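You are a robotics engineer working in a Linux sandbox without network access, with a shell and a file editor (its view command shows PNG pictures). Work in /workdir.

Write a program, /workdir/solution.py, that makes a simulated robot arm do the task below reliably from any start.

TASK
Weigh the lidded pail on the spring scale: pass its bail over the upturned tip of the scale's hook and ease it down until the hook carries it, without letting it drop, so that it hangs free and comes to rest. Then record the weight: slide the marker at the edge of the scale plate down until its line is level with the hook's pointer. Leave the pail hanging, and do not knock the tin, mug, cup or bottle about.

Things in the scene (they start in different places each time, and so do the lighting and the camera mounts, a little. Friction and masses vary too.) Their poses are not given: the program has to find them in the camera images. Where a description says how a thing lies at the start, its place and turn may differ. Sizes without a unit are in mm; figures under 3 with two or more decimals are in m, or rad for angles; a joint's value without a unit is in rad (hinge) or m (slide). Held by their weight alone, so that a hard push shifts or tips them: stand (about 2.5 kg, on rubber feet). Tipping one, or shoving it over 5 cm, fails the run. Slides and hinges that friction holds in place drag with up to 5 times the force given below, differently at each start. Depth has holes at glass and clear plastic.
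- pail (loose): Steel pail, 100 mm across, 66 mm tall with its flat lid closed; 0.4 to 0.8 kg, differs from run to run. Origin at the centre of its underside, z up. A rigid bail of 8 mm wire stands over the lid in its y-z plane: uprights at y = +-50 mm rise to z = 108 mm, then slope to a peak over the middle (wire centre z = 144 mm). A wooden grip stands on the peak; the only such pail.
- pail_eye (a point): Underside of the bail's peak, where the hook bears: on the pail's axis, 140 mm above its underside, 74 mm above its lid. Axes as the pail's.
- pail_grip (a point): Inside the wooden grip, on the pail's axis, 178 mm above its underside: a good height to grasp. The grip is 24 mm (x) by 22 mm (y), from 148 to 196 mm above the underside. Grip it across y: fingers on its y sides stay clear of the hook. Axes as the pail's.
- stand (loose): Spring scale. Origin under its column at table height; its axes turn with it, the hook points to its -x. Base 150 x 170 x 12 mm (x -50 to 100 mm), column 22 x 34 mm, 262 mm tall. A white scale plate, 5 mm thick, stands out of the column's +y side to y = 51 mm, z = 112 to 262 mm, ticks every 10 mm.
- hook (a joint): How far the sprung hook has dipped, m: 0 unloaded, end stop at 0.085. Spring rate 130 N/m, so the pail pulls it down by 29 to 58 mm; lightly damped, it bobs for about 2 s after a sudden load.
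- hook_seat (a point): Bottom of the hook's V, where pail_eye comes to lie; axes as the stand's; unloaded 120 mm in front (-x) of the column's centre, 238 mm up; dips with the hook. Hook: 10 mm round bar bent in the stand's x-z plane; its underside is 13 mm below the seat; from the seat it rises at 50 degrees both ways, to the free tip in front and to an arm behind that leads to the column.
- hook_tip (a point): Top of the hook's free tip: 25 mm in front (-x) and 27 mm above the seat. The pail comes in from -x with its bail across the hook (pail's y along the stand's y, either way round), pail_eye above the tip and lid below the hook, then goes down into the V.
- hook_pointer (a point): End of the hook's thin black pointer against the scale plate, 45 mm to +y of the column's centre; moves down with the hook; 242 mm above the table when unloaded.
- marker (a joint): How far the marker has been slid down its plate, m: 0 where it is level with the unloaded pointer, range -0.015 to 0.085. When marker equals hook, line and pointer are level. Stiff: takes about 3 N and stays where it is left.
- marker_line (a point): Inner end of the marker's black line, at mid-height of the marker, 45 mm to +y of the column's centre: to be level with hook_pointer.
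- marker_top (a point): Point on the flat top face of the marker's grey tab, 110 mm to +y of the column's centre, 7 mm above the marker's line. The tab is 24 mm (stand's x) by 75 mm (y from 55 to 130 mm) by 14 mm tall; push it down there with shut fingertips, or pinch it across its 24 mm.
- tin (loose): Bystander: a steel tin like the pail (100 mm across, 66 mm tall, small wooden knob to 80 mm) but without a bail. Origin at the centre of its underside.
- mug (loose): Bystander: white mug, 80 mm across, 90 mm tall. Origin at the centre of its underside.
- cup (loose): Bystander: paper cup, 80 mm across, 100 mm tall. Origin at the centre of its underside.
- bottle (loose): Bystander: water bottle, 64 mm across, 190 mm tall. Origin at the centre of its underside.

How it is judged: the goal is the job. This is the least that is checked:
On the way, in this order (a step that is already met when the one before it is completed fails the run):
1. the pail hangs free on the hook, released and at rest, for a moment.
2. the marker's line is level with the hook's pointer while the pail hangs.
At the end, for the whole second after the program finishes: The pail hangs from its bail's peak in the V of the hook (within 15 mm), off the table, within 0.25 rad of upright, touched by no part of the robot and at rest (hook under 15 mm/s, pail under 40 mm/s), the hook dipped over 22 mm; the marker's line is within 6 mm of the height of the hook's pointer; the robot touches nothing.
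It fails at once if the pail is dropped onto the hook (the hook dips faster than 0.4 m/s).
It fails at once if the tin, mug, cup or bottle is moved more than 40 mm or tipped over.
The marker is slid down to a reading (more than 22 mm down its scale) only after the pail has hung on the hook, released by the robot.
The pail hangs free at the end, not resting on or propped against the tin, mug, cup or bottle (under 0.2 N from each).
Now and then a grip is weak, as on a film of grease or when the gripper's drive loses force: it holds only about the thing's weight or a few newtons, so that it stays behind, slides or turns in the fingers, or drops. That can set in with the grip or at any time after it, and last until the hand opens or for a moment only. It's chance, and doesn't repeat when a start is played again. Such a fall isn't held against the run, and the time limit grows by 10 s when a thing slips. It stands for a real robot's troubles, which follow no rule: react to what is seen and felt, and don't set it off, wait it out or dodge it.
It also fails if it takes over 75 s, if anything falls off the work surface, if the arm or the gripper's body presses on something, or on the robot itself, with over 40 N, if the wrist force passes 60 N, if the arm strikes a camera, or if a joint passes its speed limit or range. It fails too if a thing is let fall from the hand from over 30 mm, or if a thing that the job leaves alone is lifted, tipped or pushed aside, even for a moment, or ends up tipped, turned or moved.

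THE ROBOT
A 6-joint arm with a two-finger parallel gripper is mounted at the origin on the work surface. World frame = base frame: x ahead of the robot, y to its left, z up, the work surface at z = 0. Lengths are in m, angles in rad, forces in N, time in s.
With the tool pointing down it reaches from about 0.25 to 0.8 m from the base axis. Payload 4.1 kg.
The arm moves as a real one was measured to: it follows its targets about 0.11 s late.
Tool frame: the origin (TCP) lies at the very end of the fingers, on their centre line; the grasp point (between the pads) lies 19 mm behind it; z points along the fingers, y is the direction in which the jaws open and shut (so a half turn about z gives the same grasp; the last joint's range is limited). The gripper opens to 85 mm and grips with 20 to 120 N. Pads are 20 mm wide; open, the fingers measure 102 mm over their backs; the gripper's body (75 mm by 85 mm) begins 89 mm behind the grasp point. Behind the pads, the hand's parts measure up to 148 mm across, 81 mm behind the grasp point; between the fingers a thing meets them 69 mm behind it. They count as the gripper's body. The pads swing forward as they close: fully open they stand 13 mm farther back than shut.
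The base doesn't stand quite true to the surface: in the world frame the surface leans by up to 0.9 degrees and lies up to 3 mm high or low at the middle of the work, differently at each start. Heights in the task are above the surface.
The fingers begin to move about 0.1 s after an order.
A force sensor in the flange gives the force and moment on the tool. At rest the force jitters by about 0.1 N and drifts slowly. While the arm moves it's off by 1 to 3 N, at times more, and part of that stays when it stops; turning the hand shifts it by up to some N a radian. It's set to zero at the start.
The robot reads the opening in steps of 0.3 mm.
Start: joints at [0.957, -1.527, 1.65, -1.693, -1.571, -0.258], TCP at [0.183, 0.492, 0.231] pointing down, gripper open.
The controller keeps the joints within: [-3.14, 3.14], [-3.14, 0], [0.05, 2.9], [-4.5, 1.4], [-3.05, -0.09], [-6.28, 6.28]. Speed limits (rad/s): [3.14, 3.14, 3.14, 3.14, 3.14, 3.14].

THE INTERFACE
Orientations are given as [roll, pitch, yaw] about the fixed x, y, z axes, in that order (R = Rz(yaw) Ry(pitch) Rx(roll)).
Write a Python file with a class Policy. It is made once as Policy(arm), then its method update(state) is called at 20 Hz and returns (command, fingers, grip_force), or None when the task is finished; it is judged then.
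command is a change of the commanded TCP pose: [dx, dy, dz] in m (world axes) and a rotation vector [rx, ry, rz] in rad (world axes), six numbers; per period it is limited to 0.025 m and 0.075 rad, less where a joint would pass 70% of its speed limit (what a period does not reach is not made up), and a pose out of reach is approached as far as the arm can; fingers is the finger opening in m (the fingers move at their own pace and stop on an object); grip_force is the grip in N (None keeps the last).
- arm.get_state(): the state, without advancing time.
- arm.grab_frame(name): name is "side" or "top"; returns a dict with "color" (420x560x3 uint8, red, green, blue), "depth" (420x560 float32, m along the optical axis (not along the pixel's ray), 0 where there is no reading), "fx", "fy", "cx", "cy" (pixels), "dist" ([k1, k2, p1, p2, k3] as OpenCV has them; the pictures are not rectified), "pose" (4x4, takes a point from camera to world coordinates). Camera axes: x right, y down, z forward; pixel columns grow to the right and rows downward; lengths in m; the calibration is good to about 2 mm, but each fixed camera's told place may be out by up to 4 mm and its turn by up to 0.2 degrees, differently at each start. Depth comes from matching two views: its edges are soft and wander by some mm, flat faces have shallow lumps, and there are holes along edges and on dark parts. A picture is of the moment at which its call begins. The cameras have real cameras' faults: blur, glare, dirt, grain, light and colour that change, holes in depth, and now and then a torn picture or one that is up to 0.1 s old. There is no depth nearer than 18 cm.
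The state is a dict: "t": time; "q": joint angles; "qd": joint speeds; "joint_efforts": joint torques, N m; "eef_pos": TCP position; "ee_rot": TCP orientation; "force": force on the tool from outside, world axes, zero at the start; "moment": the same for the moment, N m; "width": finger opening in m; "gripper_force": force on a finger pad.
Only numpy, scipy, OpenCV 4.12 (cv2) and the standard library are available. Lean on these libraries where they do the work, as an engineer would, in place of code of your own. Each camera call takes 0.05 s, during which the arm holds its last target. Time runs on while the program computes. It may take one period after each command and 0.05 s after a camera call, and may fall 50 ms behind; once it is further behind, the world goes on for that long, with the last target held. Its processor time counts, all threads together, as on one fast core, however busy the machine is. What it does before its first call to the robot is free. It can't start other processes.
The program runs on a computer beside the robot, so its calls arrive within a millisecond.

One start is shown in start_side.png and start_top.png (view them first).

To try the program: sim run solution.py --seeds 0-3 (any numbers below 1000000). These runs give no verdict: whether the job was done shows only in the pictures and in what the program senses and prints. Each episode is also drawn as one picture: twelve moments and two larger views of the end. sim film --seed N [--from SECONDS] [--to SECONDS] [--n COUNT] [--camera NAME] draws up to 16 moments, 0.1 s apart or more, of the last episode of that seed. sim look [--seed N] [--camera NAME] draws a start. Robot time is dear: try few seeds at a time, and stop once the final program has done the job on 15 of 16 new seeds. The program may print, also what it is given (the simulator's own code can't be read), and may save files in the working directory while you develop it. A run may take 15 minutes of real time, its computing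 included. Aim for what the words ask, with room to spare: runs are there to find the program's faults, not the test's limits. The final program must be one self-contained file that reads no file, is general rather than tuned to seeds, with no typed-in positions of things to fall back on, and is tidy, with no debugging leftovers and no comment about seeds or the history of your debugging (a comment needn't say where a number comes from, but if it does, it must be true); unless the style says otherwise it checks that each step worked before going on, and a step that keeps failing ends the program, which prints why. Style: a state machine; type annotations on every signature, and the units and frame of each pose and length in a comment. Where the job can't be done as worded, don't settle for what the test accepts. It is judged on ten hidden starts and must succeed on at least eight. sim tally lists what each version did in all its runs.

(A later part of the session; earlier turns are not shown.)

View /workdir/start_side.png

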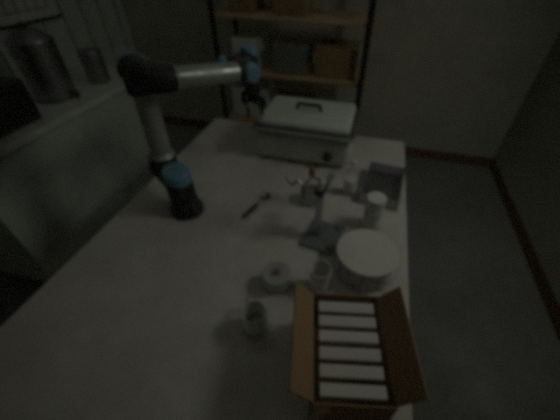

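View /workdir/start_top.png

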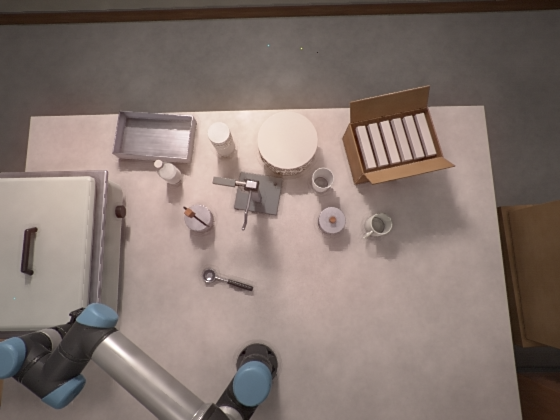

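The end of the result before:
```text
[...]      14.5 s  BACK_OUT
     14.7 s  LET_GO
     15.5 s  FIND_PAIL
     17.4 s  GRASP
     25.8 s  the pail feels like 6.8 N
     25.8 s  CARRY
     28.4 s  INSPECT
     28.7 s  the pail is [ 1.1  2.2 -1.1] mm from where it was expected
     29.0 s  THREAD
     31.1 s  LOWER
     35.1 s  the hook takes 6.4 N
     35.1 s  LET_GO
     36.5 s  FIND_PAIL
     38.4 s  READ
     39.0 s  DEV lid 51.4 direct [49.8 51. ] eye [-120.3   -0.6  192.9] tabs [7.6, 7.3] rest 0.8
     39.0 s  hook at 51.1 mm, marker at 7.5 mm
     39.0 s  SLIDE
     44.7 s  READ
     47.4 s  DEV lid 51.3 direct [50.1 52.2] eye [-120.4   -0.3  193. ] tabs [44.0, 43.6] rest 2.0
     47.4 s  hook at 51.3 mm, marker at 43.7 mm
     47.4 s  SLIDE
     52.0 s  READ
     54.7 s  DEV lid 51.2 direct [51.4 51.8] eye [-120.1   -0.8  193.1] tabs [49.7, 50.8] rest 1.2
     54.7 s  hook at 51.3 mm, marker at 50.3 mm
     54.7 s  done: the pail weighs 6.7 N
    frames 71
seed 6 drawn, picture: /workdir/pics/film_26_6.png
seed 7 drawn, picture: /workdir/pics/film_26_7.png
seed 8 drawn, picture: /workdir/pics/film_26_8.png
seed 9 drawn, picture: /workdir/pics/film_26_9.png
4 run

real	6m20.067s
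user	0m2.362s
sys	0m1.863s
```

```bash
cd /workdir/dev; cat > t9.py <<'E'
from t5 import *
import itertools
for sd in (8,9,6):
    D=pickle.load(open(f'/workdir/logs/s{sd}.pkl','rb')); F=D['frames']
    T,Sd=S.Camera(Seq(),'top'),S.Camera(Seq(),'side'); first=None
    for (tag,t),g in itertools.groupby(F,key=lambda f:(f[1],f[2])):
        g=list(g)
        if tag not in('FIND_SCALE','FIND_PAIL'): continue
        t0=look(T,[f[3] for f in g if f[0]=='top']); s0=look(Sd,[f[3] for f in g if f[0]=='side'])
        r=S.detect_stand([t0,s0])
        if r is None: print(sd,t,'none'); continue
        h=S.measure_tab([t0],r); a=S.fit_stand(t0,r,h); first=first or a
        p=S.find_standing_pail(t0,s0)
        print(sd,tag,round(t,1),a and (first.to_local(a.p)*1e3).round(1),a and round(a.yaw-first.yaw,3),'pail',p and (first.to_local(p.p)*1e3).round(0),p and round(p.yaw-first.yaw,2))
E
python3 t9.py; cd ..; python3 dev/plot.py 8:25:48 6:10:26
```

View /workdir/pics/v.png

```text
8 FIND_SCALE 0.1 [0. 0. 0.] 0.0 pail [-210. -466.    0.] -0.57
8 FIND_PAIL 12.6 [-0.3 -0.6  0. ] -0.004 pail [-214. -469.    0.] -0.57
8 FIND_PAIL 29.2 [-1.2 -0.5  0. ] -0.017 pail [-113.   22.    0.] -0.17
8 FIND_PAIL 50.0 [-1.5 -9.   0. ] -0.026 pail None None
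9 FIND_SCALE 0.1 [0. 0. 0.] 0.0 pail [ -57. -394.    1.] 0.09
9 FIND_PAIL 17.4 [1.7 0.4 0. ] 0.023 pail [-111.   -5.   -1.] 0.25
9 FIND_PAIL 38.4 [ -4.9 -12.2   0. ] -0.036 pail None None
6 FIND_SCALE 0.1 [0. 0. 0.] 0.0 pail [-78. 196.   1.] -0.07
6 FIND_PAIL 17.9 [-0.   0.3  0. ] 0.006 pail [-233.   -8.   -1.] 0.06
6 FIND_PAIL 28.8 [-1.3  0.1  0. ] 0.001 pail [-235.   -6.   -1.] 0.09
6 FIND_PAIL 46.9 [-0.6 -3.3  0. ] 0.003 pail None None
static err mm [0.16535952 0.056237   0.3527793 ] [0.40187435 0.09824421 0.99294687]
static err mm [0.08497735 0.07923319 0.17857932] [0.31130357 0.09423573 0.42964377]
```

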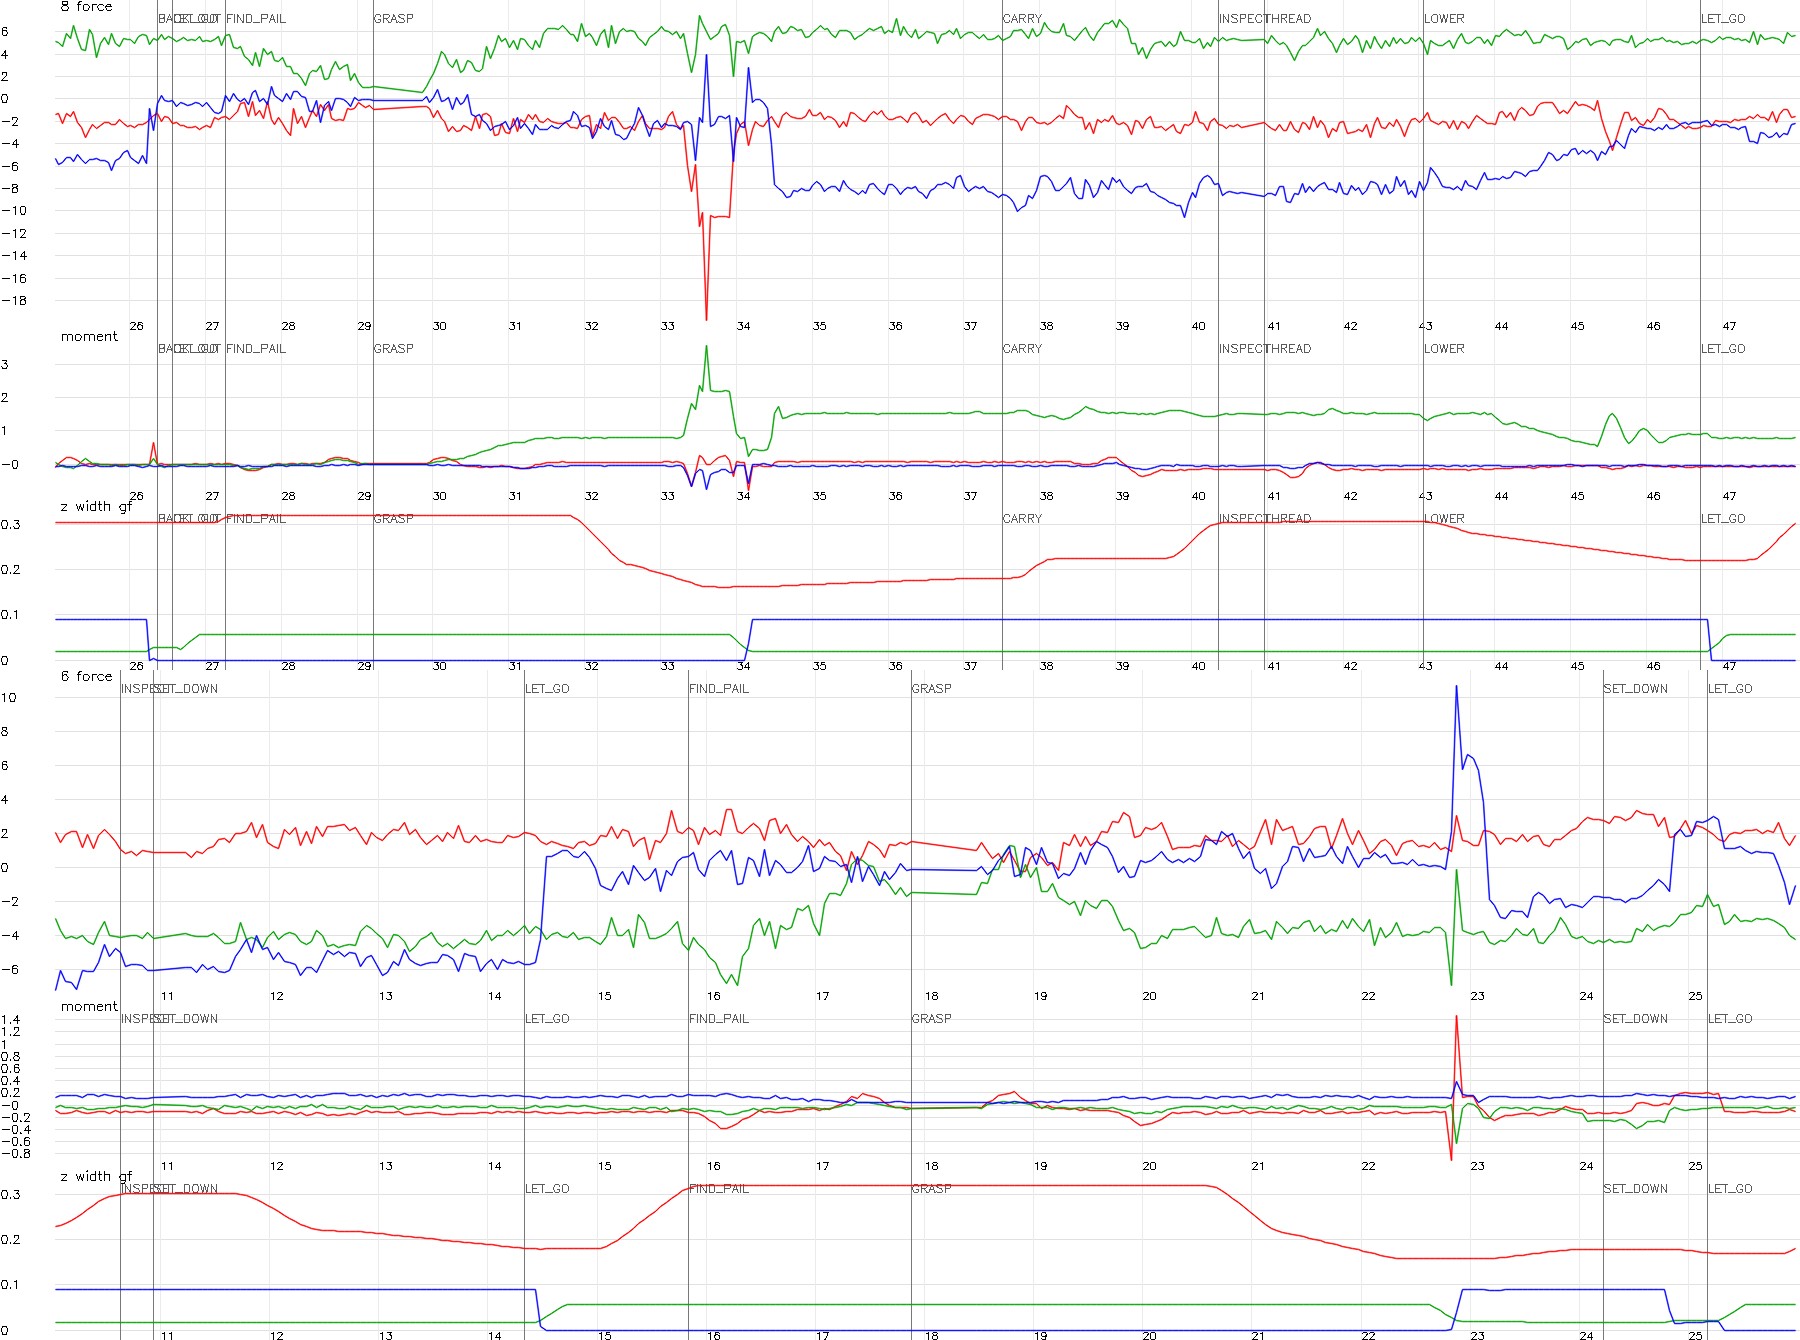

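```bash
cd /workdir; python3 - <<'E'
import re
s=open('solution.py').read()
def rep(a,b,n=1):
    global s
    assert s.count(a)==n,(a,s.count(a))
    s=s.replace(a,b)
s=re.sub(r'        self.report\(f"DEV.*\n','',s)
a=s.index("        # The pail's height is the finer measure"); b=s.index("        if marker < self.dip - 0.002")
s=s[:a]+'''        # The pail's height is the finer measure of the dip; the hook's own arm decides if the two disagree.
        by_pail = float(SEAT[2] + SEATED_GAP - eye[2])  # m
        readings = [dip for dip in (measure_hook(top, self.stand) for top in tops) if dip is not None]
        by_arm = float(np.mean(readings)) if readings else by_pail  # m
        self.dip = by_pail + (by_arm - by_pail) * (0.25 if abs(by_arm - by_pail) < 0.004 else 0.75)
        marker = TAB_TOP_AT_ZERO - tab_top  # m, down the scale
        self.report(f"hook at {1000 * self.dip:.1f} mm ({1000 * by_pail:.1f} by the pail, {1000 * by_arm:.1f} by its arm), "
                    f"marker at {1000 * marker:.1f} mm")
'''+s[b:]
rep('''        self.tab_top = measure_tab([top], rough) or self.tab_top
        stand = fit_stand(top, rough, self.tab_top)
        if stand is None:
            raise Setback("the hook or the marker is not to be seen from above")
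        return stand
''','''        tab_top = measure_tab([top], rough)  # m, table frame
        stand = None if tab_top is None else fit_stand(top, rough, tab_top)
        if stand is None:
            raise Setback("the hook or the marker is not to be seen from above")
        self.tab_top = tab_top
        return stand
''')
rep("self.tab_top = TAB_TOP_AT_ZERO  # m, table frame, as last seen","self.tab_top: Optional[float] = None  # m, table frame: height of the marker's tab, as last seen")
rep('''def correlate(grid: Array, kernel: Array) -> Array:
''','''def correlate(grid: Array, kernel: Array) -> Array:
    """Slide a centred kernel over a map."""
''')
rep('''    def to_parent(self, points: Array) -> Array:
''','''    def to_parent(self, points: Array) -> Array:
        """Points (m) from this frame into the parent frame."""
''')
rep('''    def to_local(self, points: Array) -> Array:
''','''    def to_local(self, points: Array) -> Array:
        """Points (m) from the parent frame into this frame."""
''')
rep('''    def __mul__(self, child: Pose) -> Pose:
''','''    def __mul__(self, child: Pose) -> Pose:
        """`child`, given in this frame, in the parent frame."""
''')
rep('''    def inverse(self) -> Pose:
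''','''    def inverse(self) -> Pose:
        """The parent frame in this frame."""
''')
# units and frames on local poses
for a,c in [
 ("        start = self.target\n","table frame"),
 ("        world = self.table * pose\n","world frame"),
 ("        goal, measured = self.target, self.measured()\n","table frame; world frame"),
 ("        start, bump = hand.target, hand.bump(limit)\n","start: tool, table frame"),
 ("        goal = self.pail * self.grasp\n","tool, table frame"),
 ("        back = -goal.rot.apply([0.0, 0.0, 1.0])\n","unit vector, table axes"),
 ("        back = -hand.target.rot.apply([0.0, 0.0, 1.0])\n","unit vector, table axes"),
 ("        entry = self.stand * upright(ENTRY_EYE - EYE)\n","pail, table frame"),
 ("        goal = Pose(self.floor.free_place(entry.p), entry.rot)\n","pail, table frame"),
 ("        corner, height = self.floor.route(self.pail.p, goal.p)\n","m, table frame"),
 ("for end in (self.pail, goal))\n","m"),
 ("first / (first + second)\n","rad, at the corner"),
 ("        expected = hand.target * self.grasp.inverse()\n","pail, table frame"),
 ("expected, 0.04, with_handle=False)\n","pail, table frame"),
 ("eye[1], ENTRY_EYE[2]])\n","m, stand frame"),
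 ("        seated = self.tool_for_eye(SEAT + [0.0, 0.0, SEATED_GAP])\n","tool, table frame"),
 ("            load = hand.wrench(PERIOD) - self.loaded\n","N and N m, world axes"),
 ("        carried = hand.wrench(0.25)[2] - self.loaded[2]\n","N"),
 ("        entry = self.tool_for_eye(ENTRY_EYE)\n","tool, table frame"),
 ("        pail = hand.target * self.grasp.inverse()\n","table frame"),
 ("        place = upright(self.floor.free_place(pail.p), pail.yaw)\n","pail, table frame"),
 ("for top, side in zip(tops, sides)]\n","table frame"),
 ("[0.0, PUSH_Y, TRAVEL_Z], np.pi / 2)\n","tool, table frame"),
 ("upright(SEAT - EYE - [0.0, 0.0, 0.015])\n","pail, table frame"),
 ("        from_top = self.locate_stand(top, side)\n","table frame"),
 ("        from_side = fit_stand(side, from_top, None)\n","table frame"),
 ("        rough = detect_stand([top, side])\n","table frame"),
 ("    middle = guess.to_parent(np.array([0.0, 0.0, 0.1]))\n","m, table frame"),
 ("    guess = upright(place, bail_yaw([top, side], place))\n","table frame"),
 ("    offsets = np.arange(-drop, 0.008, 0.002)\n","m"),
 ("offsets[np.argmax(votes)]])\n","table frame"),
 ("GRASP_DEPTH]), rot)\n","pail frame"),
 ("        corner = corners[np.argmin(cost)]\n","m, table frame"),
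 ("np.linalg.norm(turn) * speed / 1.2)\n","m"),
 ("        peak = min(speed, np.sqrt(length * acceleration))\n","m/s"),
 ("        ramp = max(peak / acceleration, 2 * PERIOD)\n","s"),
 ("        empty = hand.wrench(1.0)\n","N and N m, world axes"),
 ]:
    rep(a,a[:-1]+"  # "+c+"\n")
rep('''        if pressed_to is None:
            touch_z''','''        # touch_z (m, table frame): fingertips on the tab; gap, stroke (m): slow travel before and after that.
        if pressed_to is None:
            touch_z''')
rep('''        change = np.zeros(6)
''','''        change = np.zeros(6)  # shift (m) and turn (in tens of rad, to match its scale)
''')
open('solution.py','w').write(s)
E
cat solution.py; python3 dev/t4.py | head -3; awk 'length>125' solution.py
```

```text
"""Hang the pail on the spring scale and set the marker to the reading.

Frames (lengths in m, angles in rad, forces in N, time in s throughout):
  world  the robot's base frame.
  table  the world frame laid onto the measured work surface: z is the height above it.
  stand  origin under the scale's column, hook towards -x, marker tab towards +y.
  pail   origin at the centre of the underside, z up, bail in the y-z plane.
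  tool   origin at the fingertips, z along the fingers, jaws moving along y.
"""
from __future__ import annotations

from collections import Counter, deque
from dataclasses import dataclass
from enum import Enum, auto
from typing import Any, Callable, Generator, Optional

import cv2
import numpy as np
from scipy import ndimage
from scipy.optimize import least_squares
from scipy.spatial.transform import Rotation

Array = np.ndarray
Command = tuple[Array, float, float]  # pose change (m, rad; world axes), opening (m), grip (N)
Motion = Generator[Command, None, Any]  # yields one command per control period

# The pail: m, pail frame.
PAIL_RADIUS = 0.050
LID_Z = 0.066
EYE = np.array([0.0, 0.0, 0.140])
GRASP = np.array([0.0, 0.0, 0.178])
GRIP_LINE = np.array([[0, 0, 0.152], [0, 0, 0.190]])
BAIL_LINE = np.array([[0, -0.05, 0.066], [0, -0.05, 0.108], [0, 0, 0.144], [0, 0.05, 0.108], [0, 0.05, 0.066]])

# The scale: m, stand frame, hook unloaded.
SEAT = np.array([-0.120, 0.0, 0.238])
HOOK_LINE = np.array([[-0.145, 0, 0.260], [-0.120, 0, 0.230], [-0.095, 0, 0.260],
                      [-0.078, 0, 0.245], [-0.011, 0, 0.245]])
HOOK_ARM_TOP = 0.250
SEATED_GAP = 0.0063  # eye above seat: the grip's lower edges (12 mm out, 8 mm up) rest on the 50 degree flanks
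COLUMN_TOP = 0.262
TAB_Y = (0.055, 0.130)
TAB_HALF_WIDTH = 0.012
TAB_HALF_HEIGHT = 0.007
TAB_TOP_AT_ZERO = 0.249
PUSH_Y = 0.105  # where the fingertips press the tab
ENTRY_EYE = np.array([-0.205, 0.0, 0.283])  # the pail's eye before threading: above the tip, lid below the hook
CLEAR_OF_TIP_X = -0.185  # in front of this the pail's handle and the hand pass the tip
SPRING_RATE = 130.0  # N/m
DIP_RANGE = (0.029, 0.060)  # what the pail's weight may pull the hook down by

# The hand: m, tool frame. Boxes are (centre, half size), drawn out backwards to cover the approach.
GRASP_DEPTH = 0.019
SENSOR = np.array([0.0, 0.0, -0.275])  # the point that the sensed moment is taken about
HAND_BOXES = (((0, 0, -0.15), (0.012, 0.042, 0.15)),
              ((0, 0, -0.19), (0.016, 0.062, 0.15)),
              ((0, 0, -0.22), (0.016, 0.074, 0.15)),
              ((0, 0, -0.258), (0.038, 0.043, 0.15)))
OPEN_WIDTH = 0.056
HELD_WIDTH = (0.008, 0.028)  # the opening on the 22 mm grip; it reads less the nearer the grip is to the fingertips
GRIP_FORCE = 90.0  # N
LIGHT_GRIP_FORCE = 25.0  # N: lets the grip slide before the table is pressed hard

# Motion.
PERIOD = 0.05  # s
TRAVEL_Z = 0.32  # m, table frame: fingertips above everything on the table
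CARRY_CLEARANCE = 0.045  # m, under the carried pail
PASS_OVER_Z = 0.115  # m, table frame: the pail goes around higher things, never over them
COMPLIANCE = 0.006  # m/s per N: how the hand gives way sideways on the hook
MAX_SETBACKS = 4  # per state

# The plan-view map: m, table frame.
CELL = 0.004
MAP_LOW = np.array([0.15, -0.60])
MAP_SHAPE = (175, 300)


# ---------------------------------------------------------------- geometry

@dataclass(frozen=True)
class Pose:
    """A frame, given by its origin `p` (m) and its axes `rot` in a parent frame."""

    p: Array
    rot: Rotation

    def to_parent(self, points: Array) -> Array:
        """Points (m) from this frame into the parent frame."""
        return self.rot.apply(points) + self.p

    def to_local(self, points: Array) -> Array:
        """Points (m) from the parent frame into this frame."""
        return self.rot.inv().apply(points - self.p)

    def __mul__(self, child: Pose) -> Pose:
        """`child`, given in this frame, in the parent frame."""
        return Pose(self.to_parent(child.p), self.rot * child.rot)

    def inverse(self) -> Pose:
        """The parent frame in this frame."""
        return Pose(-self.rot.inv().apply(self.p), self.rot.inv())

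    def shifted(self, offset: Any) -> Pose:
        """Moved by `offset` (m, parent axes)."""
        return Pose(self.p + offset, self.rot)

    def at_height(self, z: float) -> Pose:
        """Moved vertically to `z` (m, parent frame)."""
        return Pose(np.array([*self.p[:2], z]), self.rot)

    @property
    def yaw(self) -> float:
        """Heading (rad) about the parent's z, taken from the y axis."""
        axis = self.rot.apply([0.0, 1.0, 0.0])
        return float(np.arctan2(-axis[0], axis[1]))

    @property
    def tilt(self) -> float:
        """Angle (rad) between this z axis and the parent's."""
        return float(np.arccos(np.clip(self.rot.apply([0.0, 0.0, 1.0])[2], -1.0, 1.0)))


def upright(p: Any, yaw: float = 0.0) -> Pose:
    """A level frame at `p` (m, parent frame), turned by `yaw` (rad)."""
    return Pose(np.array(p, float), Rotation.from_euler("z", yaw))


def pointing_down(p: Any, yaw: float) -> Pose:
    """A tool frame at `p` (m, parent frame) with the fingers down, turned by `yaw` (rad)."""
    return Pose(np.array(p, float), Rotation.from_euler("xyz", [np.pi, 0.0, yaw]))


def nearest_half_turn(yaw: float, reference: float) -> float:
    """`yaw` (rad) plus the whole number of half turns that brings it nearest to `reference`."""
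    return reference + (yaw - reference + np.pi / 2) % np.pi - np.pi / 2


def sample_line(line: Array, step: float) -> Array:
    """Points at most `step` (m) apart along a polyline (m, any frame)."""
    return np.vstack([np.linspace(a, b, int(np.linalg.norm(b - a) / step) + 2) for a, b in zip(line, line[1:])])


def line_distance(points: Array, line: Array) -> Array:
    """Distance (m) of each point from a polyline in the same frame."""
    span = np.diff(line, axis=0)
    offset = points[:, None] - line[:-1]
    along = np.clip((offset * span).sum(2) / (span**2).sum(1), 0.0, 1.0)
    return np.linalg.norm(offset - along[..., None] * span, axis=2).min(1)


def box_distance(excess: Array) -> Array:
    """Signed distance (m) from a box, given by how much each coordinate exceeds the half size."""
    return np.linalg.norm(np.maximum(excess, 0.0), axis=1) + np.minimum(excess.max(1), 0.0)


def body_distance(points: Array) -> Array:
    """Signed distance (m) of points (pail frame) from the pail's wall and lid."""
    return box_distance(np.c_[np.hypot(points[:, 0], points[:, 1]) - PAIL_RADIUS,
                              np.abs(points[:, 2] - LID_Z / 2) - LID_Z / 2])


def sight_miss(points: Array, eye: Array, line: Array) -> Array:
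    """By how much (m) the sight lines from `eye` through `points` miss a polyline, all in one frame.

    Depth on thin parts is smeared along the sight line; this measure is blind to that.
    """
    axis = line.mean(0) - eye
    rays, corners = points - eye, line - eye
    return line_distance(rays * (axis @ axis / (rays @ axis))[:, None],
                         corners * (axis @ axis / (corners @ axis))[:, None])


# ---------------------------------------------------------------- cameras

@dataclass(frozen=True)
class Cloud:
    """What one camera sees."""

    points: Array  # m, table frame
    smooth: Array  # per point: not on a depth edge
    eye: Array  # m, table frame: the camera's place


def merge_depths(stack: Array) -> Array:
    """Mean (m) of the depth readings near each pixel's median; 0 where too few agree."""
    count = (stack > 0).sum(0)
    middle = np.minimum(len(stack) - count + count // 2, len(stack) - 1)
    median = np.take_along_axis(np.sort(stack, axis=0), middle[None], 0)
    agree = (stack > 0) & (np.abs(stack - median) < 0.015)
    votes = agree.sum(0)
    mean = (stack * agree).sum(0) / np.maximum(votes, 1)
    return np.where(votes >= 0.4 * len(stack), mean, 0.0).astype(np.float32)


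def pixel_rays(frame: dict[str, Any]) -> Array:
    """Each pixel's sight line (world axes), scaled to 1 m of depth."""
    rows, cols = frame["depth"].shape
    matrix = np.array([[frame["fx"], 0, frame["cx"]], [0, frame["fy"], frame["cy"]], [0, 0, 1]])
    pixels = np.dstack(np.meshgrid(np.arange(cols), np.arange(rows))).reshape(-1, 1, 2).astype(np.float32)
    flat = cv2.undistortPoints(pixels, matrix, np.asarray(frame["dist"])).reshape(rows, cols, 2)
    return np.dstack([flat, np.ones((rows, cols))]) @ frame["pose"][:3, :3].T


def fit_table(points: Array) -> Pose:
    """The table frame (in the world frame) from a camera's points (m, world frame)."""
    near = points[(np.abs(points - [0.5, 0.0, 0.0]) < [0.3, 0.45, 0.025]).all(1)]
    design = np.c_[near[:, :2], np.ones(len(near))]
    keep = np.ones(len(near), bool)
    for band in (0.012, 0.007, 0.005, 0.005, 0.005):
        plane = np.linalg.lstsq(design[keep], near[keep, 2], rcond=None)[0]
        keep = np.abs(near[:, 2] - design @ plane) < band
    return Pose(np.array([0.0, 0.0, plane[2]]), Rotation.from_rotvec([plane[1], -plane[0], 0.0]))


class Camera:
    """A fixed depth camera that reports in the table frame."""

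    def __init__(self, arm: Any, name: str) -> None:
        self.arm = arm
        self.name = name
        self.rays: Optional[Array] = None
        self.table: Optional[Pose] = None  # the table frame in the world frame, as this camera has it

    def look(self, count: int) -> Cloud:
        """The arm's working space, averaged over `count` pictures."""
        frames = [self.arm.grab_frame(self.name) for _ in range(count)]
        depth = merge_depths(np.array([frame["depth"] for frame in frames]))
        if self.rays is None:
            self.rays = pixel_rays(frames[0])
        eye = frames[0]["pose"][:3, 3]  # m, world frame
        valid = depth > 0
        smooth = cv2.morphologyEx(depth, cv2.MORPH_GRADIENT, np.ones((3, 3), np.uint8))[valid] < 0.025
        points = eye + self.rays[valid] * depth[valid, None]  # m, world frame
        inside = (np.abs(points - [0.5, 0.0, 0.2]) < [0.34, 0.59, 0.24]).all(1)
        if self.table is None:
            self.table = fit_table(points[inside])
        return Cloud(self.table.to_local(points[inside]), smooth[inside], self.table.to_local(eye))

    def correct(self, cloud: Cloud, shift: Array) -> Cloud:
        """Add `shift` (m, table axes) to `cloud` and to all later ones."""
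        self.table = self.table * upright(-shift)
        return Cloud(cloud.points + shift, cloud.smooth, cloud.eye + shift)


# ---------------------------------------------------------------- plan-view maps

def to_cells(points: Array) -> tuple[Array, Array]:
    """Map indices of points (m, table frame)."""
    cells = np.clip(np.rint((points[..., :2] - MAP_LOW) / CELL).astype(int), 0, np.array(MAP_SHAPE) - 1)
    return cells[..., 0], cells[..., 1]


def cell_places() -> Array:
    """x and y (m, table frame) of every map cell."""
    return MAP_LOW + CELL * np.dstack(np.indices(MAP_SHAPE))


def occupancy(points: Array, low: float, high: float) -> Array:
    """1 in the cells that hold a point (m, table frame) between the heights `low` and `high`."""
    grid = np.zeros(MAP_SHAPE, np.float32)
    grid[to_cells(points[(points[:, 2] > low) & (points[:, 2] < high)])] = 1.0
    return grid


def correlate(grid: Array, kernel: Array) -> Array:
    """Slide a centred kernel over a map."""
    return cv2.filter2D(grid, -1, kernel.astype(np.float32), borderType=cv2.BORDER_CONSTANT)


def disc(radius: float) -> Array:
    """A round map kernel of `radius` (m) that sums to 1."""
    reach = int(radius / CELL)
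    inside = CELL * np.hypot(*np.mgrid[-reach:reach + 1, -reach:reach + 1]) <= radius
    return inside / inside.sum()


def best_cell(score: Array) -> tuple[float, Array]:
    """The highest score and its place on the surface (m, table frame)."""
    cell = np.unravel_index(np.argmax(score), score.shape)
    return float(score[cell]), np.array([*(MAP_LOW + CELL * np.array(cell)), 0.0])


# ---------------------------------------------------------------- finding the scale

def detect_stand(clouds: list[Cloud]) -> Optional[Pose]:
    """The stand's rough pose (table frame), from the L that hook, column and tab make from above."""
    grid = occupancy(np.vstack([cloud.points for cloud in clouds]), 0.222, 0.275)
    reach = 44  # cells
    x, y = CELL * np.mgrid[-reach:reach + 1, -reach:reach + 1]
    outline = np.array([[HOOK_LINE[0, 0], 0.0], [0.0, 0.0], [0.0, TAB_Y[1]]])
    gap = line_distance(np.c_[x.ravel(), y.ravel()], outline).reshape(x.shape)
    solid = (gap < 0.007) | (np.hypot(x, y) < 0.016)
    empty = (gap > 0.022) & (gap < 0.04) & (np.hypot(x, y) > 0.035)
    template = solid / solid.sum() - 2.0 * empty / empty.sum()
    matches = []
    for degrees in range(-75, 76, 5):
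        turned = cv2.warpAffine(template, cv2.getRotationMatrix2D((reach, reach), degrees, 1.0), template.shape)
        matches.append((*best_cell(correlate(grid, turned)), np.radians(degrees)))
    score, place, yaw = max(matches, key=lambda match: match[0])
    return upright(place, yaw) if score > 0.4 else None


def measure_tab(clouds: list[Cloud], stand: Pose) -> Optional[float]:
    """Height (m, table frame) of the top face of the marker's tab."""
    x, y, z = stand.to_local(np.vstack([cloud.points[cloud.smooth] for cloud in clouds])).T
    face = (np.abs(x) < 0.007) & (y > TAB_Y[0] + 0.01) & (y < TAB_Y[1] - 0.006) & (z > 0.155) & (z < 0.275)
    return float(np.median(z[face])) if face.sum() >= 10 else None


def measure_hook(top: Cloud, stand: Pose) -> Optional[float]:
    """How far (m) the hook has dipped, from the crest of its level arm as seen from above."""
    x, y, z = stand.to_local(top.points).T
    arm = np.sort(z[(x > -0.074) & (x < -0.032) & (np.abs(y) < 0.009) & (z > 0.16) & (z < 0.27)])
    return HOOK_ARM_TOP - float(np.median(arm[-10:])) if len(arm) >= 18 else None


def fit_stand(cloud: Cloud, guess: Pose, tab_top: Optional[float]) -> Optional[Pose]:
    """Refine the stand's pose (table frame) on the unloaded hook.

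    With the tab's height `tab_top` (m) the tab is used too; without it the yaw is kept.
    """
    parts = [(HOOK_LINE, 0.012, 1.0)]  # centre line (m, stand frame), half width with blur (m), weight
    if tab_top is not None:
        parts.append((np.array([[0.0, y, tab_top - TAB_HALF_HEIGHT] for y in (TAB_Y[0], TAB_Y[1] + 0.01)]), 0.019, 0.4))
    points = cloud.points[np.linalg.norm(cloud.points - guess.to_parent(HOOK_LINE[-1]), axis=1) < 0.17]

    def pose_of(x: Array) -> Pose:
        return upright([x[0], x[1], 0.0], x[2] if len(x) > 2 else guess.yaw)

    def misses(x: Array, members: list[Array]) -> Array:
        return np.concatenate([weight * sight_miss(member, cloud.eye, pose_of(x).to_parent(line))
                               for member, (line, _, weight) in zip(members, parts)])

    x = np.array([*guess.p[:2], guess.yaw])[:1 + len(parts)]
    for slack in (0.006, 0.0, 0.0):
< truncated lines 336-702 >
...), 0.1)
        raise Setback("the pail ran into something")

    def locate_stand(self, top: Cloud, side: Cloud) -> Pose:
        """The pose (table frame) of the unloaded stand as the top camera has it; notes the marker's height."""
        rough = detect_stand([top, side])  # table frame
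        if rough is None:
            raise Setback("the scale is not to be seen")
        tab_top = measure_tab([top], rough)  # m, table frame
        stand = None if tab_top is None else fit_stand(top, rough, tab_top)
        if stand is None:
            raise Setback("the hook or the marker is not to be seen from above")
        self.tab_top = tab_top
        return stand

    def locate_pail(self, top: Cloud, side: Cloud) -> None:
        """Look for the pail on the table and map what stands around it."""
        self.pail = find_standing_pail(top, side)
        if self.pail is not None:
            half_turns = nearest_half_turn(self.pail.yaw, self.stand.yaw) - self.pail.yaw
            self.pail = self.pail * upright([0.0, 0.0, 0.0], half_turns)
            self.floor = Floor(top, side, self.pail, stand_outline(self.stand, self.tab_top))

    def hanging_pail(self, clouds: list[Cloud]) -> Optional[Pose]:
        """The pail's pose (table frame) if it is under the hook's V and off the table."""
        highest = self.stand * upright(SEAT - EYE - [0.0, 0.0, 0.015])  # pail, table frame
        return find_raised_pail(clouds, highest, 0.055, with_handle=True)

    # ---- the states

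    def find_scale(self) -> Motion:
        """Find the table and the stand, and bring both cameras to agree on them."""
        yield from self.hand.wait(PERIOD)
        top, side = self.top.look(6), self.side.look(5)
        from_top = self.locate_stand(top, side)  # table frame
        from_side = fit_stand(side, from_top, None)  # table frame
        if from_side is None:
            raise Setback("the hook is not to be seen from the side")
        self.hand.table = Pose((self.top.table.p + self.side.table.p) / 2,
                               Rotation.concatenate([self.top.table.rot, self.side.table.rot]).mean())
        half = (from_side.p - from_top.p) / 2  # m, table axes
        self.stand = from_top.shifted(half)
        self.locate_pail(self.top.correct(top, half), self.side.correct(side, -half))
        self.viewpoint = pointing_down([*self.hand.target.p[:2], TRAVEL_Z], self.stand.yaw + np.pi / 4)
        return State.GRASP if self.pail is not None else State.FIND_PAIL

    def find_pail(self) -> Motion:
        """Step out of view and see where the pail is: on the hook or on the table."""
        yield from self.hand.travel(self.viewpoint)
        top, side = self.top.look(4), self.side.look(3)
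        hung, self.hung = self.hung, False
        if self.hanging_pail([top, side]) is not None:
            return State.READ
        if hung:
            raise Setback("the pail did not stay on the hook")
        self.stand = self.locate_stand(top, side)
        self.locate_pail(top, side)
        if self.pail is None:
            raise Setback("the pail neither stands on the table nor hangs on the hook")
        return State.GRASP

    def grasp_pail(self) -> Motion:
        """Take the wooden grip across its y sides and lift the pail just clear, feeling its weight."""
        hand = self.hand
        self.grasp = choose_grasp(self.pail, stand_outline(self.stand, self.tab_top))
        goal = self.pail * self.grasp  # tool, table frame
        back = -goal.rot.apply([0.0, 0.0, 1.0])  # unit vector, table axes
        hand.opening, hand.grip = OPEN_WIDTH, GRIP_FORCE
        yield from hand.travel(goal.shifted(back * (TRAVEL_Z - goal.p[2]) / back[2]))
        bump = hand.bump(9.0)
        for pose, speed in ((goal.shifted(0.055 * back), 0.2), (goal, 0.06)):
            if not (yield from hand.move(pose, speed, bump)):
                raise Setback("the hand met something on the way down")
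        yield from hand.wait(0.3)
        empty = hand.wrench(1.0)  # N and N m, world axes
        yield from hand.set_fingers(0.0)
        self.taken_width = hand.state["width"]
        self.check_grip()

        x, y, _ = self.stand.to_local(self.pail.p)  # m, stand frame
        if CLEAR_OF_TIP_X < x < 0.0 and abs(y) < 0.075:  # fallen under the hook: draw it out while lifting
            self.pail = self.pail.shifted(self.stand.rot.apply([CLEAR_OF_TIP_X - x, 0.0, 0.0]))
            yield from hand.move(goal.shifted([0.0, 0.0, 0.004]), 0.03)
        yield from hand.move((self.pail * self.grasp).shifted([0.0, 0.0, 0.02]), 0.03)
        yield from hand.wait(0.4)
        self.weight = float(empty[2] - hand.wrench(0.7)[2])
        self.report(f"the pail feels like {self.weight:.1f} N")
        if not self.holding() or self.weight < 2.2:
            raise Setback("the pail stayed behind")
        return State.CARRY

    def carry(self) -> Motion:
        """Carry the pail around the other things to a free place before the hook, and raise it there."""
        entry = self.stand * upright(ENTRY_EYE - EYE)  # pail, table frame
        goal = Pose(self.floor.free_place(entry.p), entry.rot)  # pail, table frame
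        corner, height = self.floor.route(self.pail.p, goal.p)  # m, table frame
        first, second = (np.linalg.norm((corner - end.p)[:2]) + 1e-6 for end in (self.pail, goal))  # m
        yaw = self.pail.yaw + (goal.yaw - self.pail.yaw) * first / (first + second)  # rad, at the corner
        for pail in (self.pail.at_height(height), upright(corner, yaw).at_height(height),
                     goal.at_height(height), goal.at_height(entry.p[2])):
            self.check_grip()
            yield from self.move_loaded(pail * self.grasp, 0.22, 15.0)
        return State.INSPECT

    def inspect(self) -> Motion:
        """See how the pail really sits in the fingers, and correct the grasp pose by it."""
        hand = self.hand
        yield from hand.settle()
        self.loaded = hand.wrench(0.15)
        expected = hand.target * self.grasp.inverse()  # pail, table frame
        seen = find_raised_pail([self.side.look(5)], expected, 0.04, with_handle=False)  # pail, table frame
        if seen is None:
            self.report("the pail is not to be seen under the hand; going by touch")
        else:
            self.grasp = seen.inverse() * hand.target
            offset = self.stand.rot.inv().apply(seen.p - expected.p)  # m, stand axes
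            self.report(f"the pail is {np.round(1000 * offset, 1)} mm from where it was expected")
            if offset[2] < -0.007 or np.linalg.norm(offset[:2]) > 0.02:
                raise Setback("the pail has slipped in the fingers")
        yield from hand.wait(PERIOD)
        self.check_grip()
        return State.THREAD

    def thread(self) -> Motion:
        """Pass the bail over the hook's tip until the eye is above the seat."""
        eye = self.stand.to_local(self.hand.target.to_parent(self.grasp.to_local(EYE)))  # m, stand frame
        clear_of_tip = np.array([min(eye[0], CLEAR_OF_TIP_X), eye[1], ENTRY_EYE[2]])  # m, stand frame
        for waypoint in (clear_of_tip, ENTRY_EYE):
            yield from self.move_loaded(self.tool_for_eye(waypoint), 0.15, 10.0)
            self.check_grip()
        yield from self.move_loaded(self.tool_for_eye(np.array([*SEAT[:2], ENTRY_EYE[2]])), 0.07, 7.0)
        return State.LOWER

    def lower(self) -> Motion:
        """Ease the pail down until the spring carries it, giving way sideways so that it finds the V's bottom."""
        hand = self.hand
        seated = self.tool_for_eye(SEAT + [0.0, 0.0, SEATED_GAP])  # tool, table frame
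        yield from self.move_loaded(seated.shifted([0.0, 0.0, 0.012]), 0.05, 10.0)
        lever = seated.rot.apply(self.grasp.to_local(EYE) - SENSOR)  # m, table axes: from the sensor to the eye
        end_z = seated.p[2] - np.clip(self.weight / SPRING_RATE, *DIP_RANGE)  # m, table frame
        while hand.target.p[2] > end_z and hand.wrench(0.3)[2] - self.loaded[2] < self.weight + 0.5:
            if not self.holding():
                raise Setback("the pail slipped out of the fingers")
            load = hand.wrench(PERIOD) - self.loaded  # N and N m, world axes
            # The sideways force (N) is taken from the moment, which is much less noisy.
            sideways = (np.array([load[4], -load[3]]) + lever[:2] * load[2]) / lever[2]
            if np.linalg.norm(sideways) > 12.0 or np.linalg.norm((hand.target.p - seated.p)[:2]) > 0.02:
                raise Setback("the bail is caught beside the V")
            fastest = np.interp(hand.target.p[2] - end_z, [0.005, 0.03], [0.002, 0.01])  # m/s
            give = COMPLIANCE * sideways / max(1.0, COMPLIANCE * np.linalg.norm(sideways) / fastest)  # m/s
            yield hand.step(hand.target.shifted(PERIOD * np.array([*give, -0.022])))
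        yield from hand.wait(0.4)
        carried = hand.wrench(0.25)[2] - self.loaded[2]  # N
        self.report(f"the hook takes {carried:.1f} N")
        if carried < 0.4 * self.weight:
            raise Setback("the hook does not take the weight")
        self.hung = True
        return State.LET_GO

    def back_out(self) -> Motion:
        """Take a pail that is still in the fingers back over the tip."""
        yield from self.hand.wait(0.2)
        if not self.holding():
            return State.LET_GO
        entry = self.tool_for_eye(ENTRY_EYE)  # tool, table frame
        yield from self.move_loaded(self.hand.target.at_height(entry.p[2]), 0.05, 18.0)
        yield from self.move_loaded(entry, 0.07, 18.0)
        return State.SET_DOWN

    def set_down(self) -> Motion:
        """Put a pail that is still in the fingers on a free part of the table, to take it afresh."""
        hand = self.hand
        yield from hand.wait(0.2)
        if not self.holding():
            return State.LET_GO
        pail = hand.target * self.grasp.inverse()  # table frame
        place = upright(self.floor.free_place(pail.p), pail.yaw)  # pail, table frame
        yield from self.move_loaded(place.at_height(pail.p[2]) * self.grasp, 0.15, 15.0)
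        yield from self.move_loaded(place.at_height(min(pail.p[2], 0.04)) * self.grasp, 0.15, 15.0)
        hand.grip = LIGHT_GRIP_FORCE
        yield from hand.wait(0.2)
        touched = hand.bump(4.0)
        yield from hand.move(place * self.grasp, 0.025, lambda: touched() or not self.holding())
        return State.LET_GO

    def let_go(self) -> Motion:
        """Open the fingers and draw them back along their own line."""
        hand = self.hand
        yield from hand.set_fingers(OPEN_WIDTH)
        if hand.state["width"] < OPEN_WIDTH - 0.01:
            raise Setback("the fingers did not open")
        back = -hand.target.rot.apply([0.0, 0.0, 1.0])  # unit vector, table axes
        yield from hand.move(hand.target.shifted(back * max(TRAVEL_Z - hand.target.p[2], 0.0) / back[2]), 0.2)
        return State.FIND_PAIL

    def read(self) -> Motion:
        """With the pail hanging still in the V, see how far the hook has dipped and where the marker is."""
        yield from self.hand.travel(self.viewpoint)
        tops, sides = zip(*[(self.top.look(4), self.side.look(2)) for _ in range(2)])
        pails = [self.hanging_pail([top, side]) for top, side in zip(tops, sides)]  # table frame
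        if any(pail is None for pail in pails):
            raise Setback("the pail is not on the hook")
        if np.linalg.norm(pails[0].p - pails[1].p) > 0.003:
            raise Setback("the pail is not at rest")
        eye = self.stand.to_local(np.mean([pail.to_parent(EYE) for pail in pails], axis=0))  # m, stand frame
        if np.linalg.norm((eye - SEAT)[:2]) > 0.013:
            raise Setback("the pail hangs beside the V")
        tab_top = measure_tab(list(tops), self.stand) or measure_tab([*tops, *sides], self.stand)
        if tab_top is None:
            raise Setback("the marker is not to be seen")
        self.tab_top = tab_top

        # The pail's height is the finer measure of the dip; the hook's own arm decides if the two disagree.
        by_pail = float(SEAT[2] + SEATED_GAP - eye[2])  # m
        readings = [dip for dip in (measure_hook(top, self.stand) for top in tops) if dip is not None]
        by_arm = float(np.mean(readings)) if readings else by_pail  # m
        self.dip = by_pail + (by_arm - by_pail) * (0.25 if abs(by_arm - by_pail) < 0.004 else 0.75)
        marker = TAB_TOP_AT_ZERO - tab_top  # m, down the scale
        self.report(f"hook at {1000 * self.dip:.1f} mm ({1000 * by_pail:.1f} by the pail, {1000 * by_arm:.1f} by its arm), "
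                    f"marker at {1000 * marker:.1f} mm")
        if marker < self.dip - 0.002:
            return State.SLIDE
        if marker > self.dip + 0.005:
            raise Setback("the marker is below the pointer, and cannot be pushed up")
        self.report(f"done: the pail weighs {SPRING_RATE * self.dip:.1f} N")
        return State.DONE

    def slide(self) -> Motion:
        """Push the marker down with shut fingertips.

        The first push stops short, as the cameras place the arm only to some mm. It ties the fingertips'
        height to the marker's seen height, so that the next one can go exactly the rest of the way.
        """
        hand = self.hand
        remaining = self.tab_top - (TAB_TOP_AT_ZERO - self.dip)  # m
        pressed_to, self.pressed_to = self.pressed_to, None
        # touch_z (m, table frame): fingertips on the tab; gap, stroke (m): slow travel before and after that.
        if pressed_to is None:
            touch_z, gap, stroke = self.tab_top, 0.014, remaining - 0.008
        elif pressed_to > self.tab_top - 0.012:
            touch_z, gap, stroke = pressed_to, 0.007, remaining
        else:
            raise Setback("the marker did not follow the fingertips")
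        above = self.stand * pointing_down([0.0, PUSH_Y, TRAVEL_Z], np.pi / 2)  # tool, table frame
        hand.opening = 0.0
        yield from hand.travel(above)
        yield from hand.move(above.at_height(touch_z + gap), 0.15)
        yield from hand.wait(0.3)
        finished = yield from hand.move(above.at_height(touch_z - stroke), 0.025, hand.bump(28.0))
        yield from hand.wait(0.3)
        if not finished:
            raise Setback("the marker does not give way")
        self.pressed_to = float(hand.target.p[2])
        return State.READ
0 1.31 0.04 [0.606 0.044 0.   ] 0.18 [ 0.574  0.249 -0.   ] -0.07 lean -0.5 (array([0.39 , 0.232, 0.   ]), 0.05836724536124997) [0.404 0.008] [0.378 0.004 0.   ]
1 1.27 0.04 [0.587 0.141 0.   ] 0.23 [0.395 0.269 0.   ] 0.21 lean 0.0 (array([0.374, 0.104, 0.   ]), 0.06926875086398018) [0.387 0.094] [0.398 0.036 0.   ]
2 1.11 0.04 [ 0.636 -0.022  0.   ] -0.21 [ 0.562  0.329 -0.   ] -0.45 lean 0.0 (array([0.422, 0.04 , 0.   ]), 0.0688190078765657) [0.436 0.021] [ 0.418 -0.032  0.   ]
                for line, zone, width, weight in ((BAIL_LINE, bail, 0.002, 1.0), (GRIP_LINE, local[:, 2] > 0.15, 0.012, 0.5)):
```

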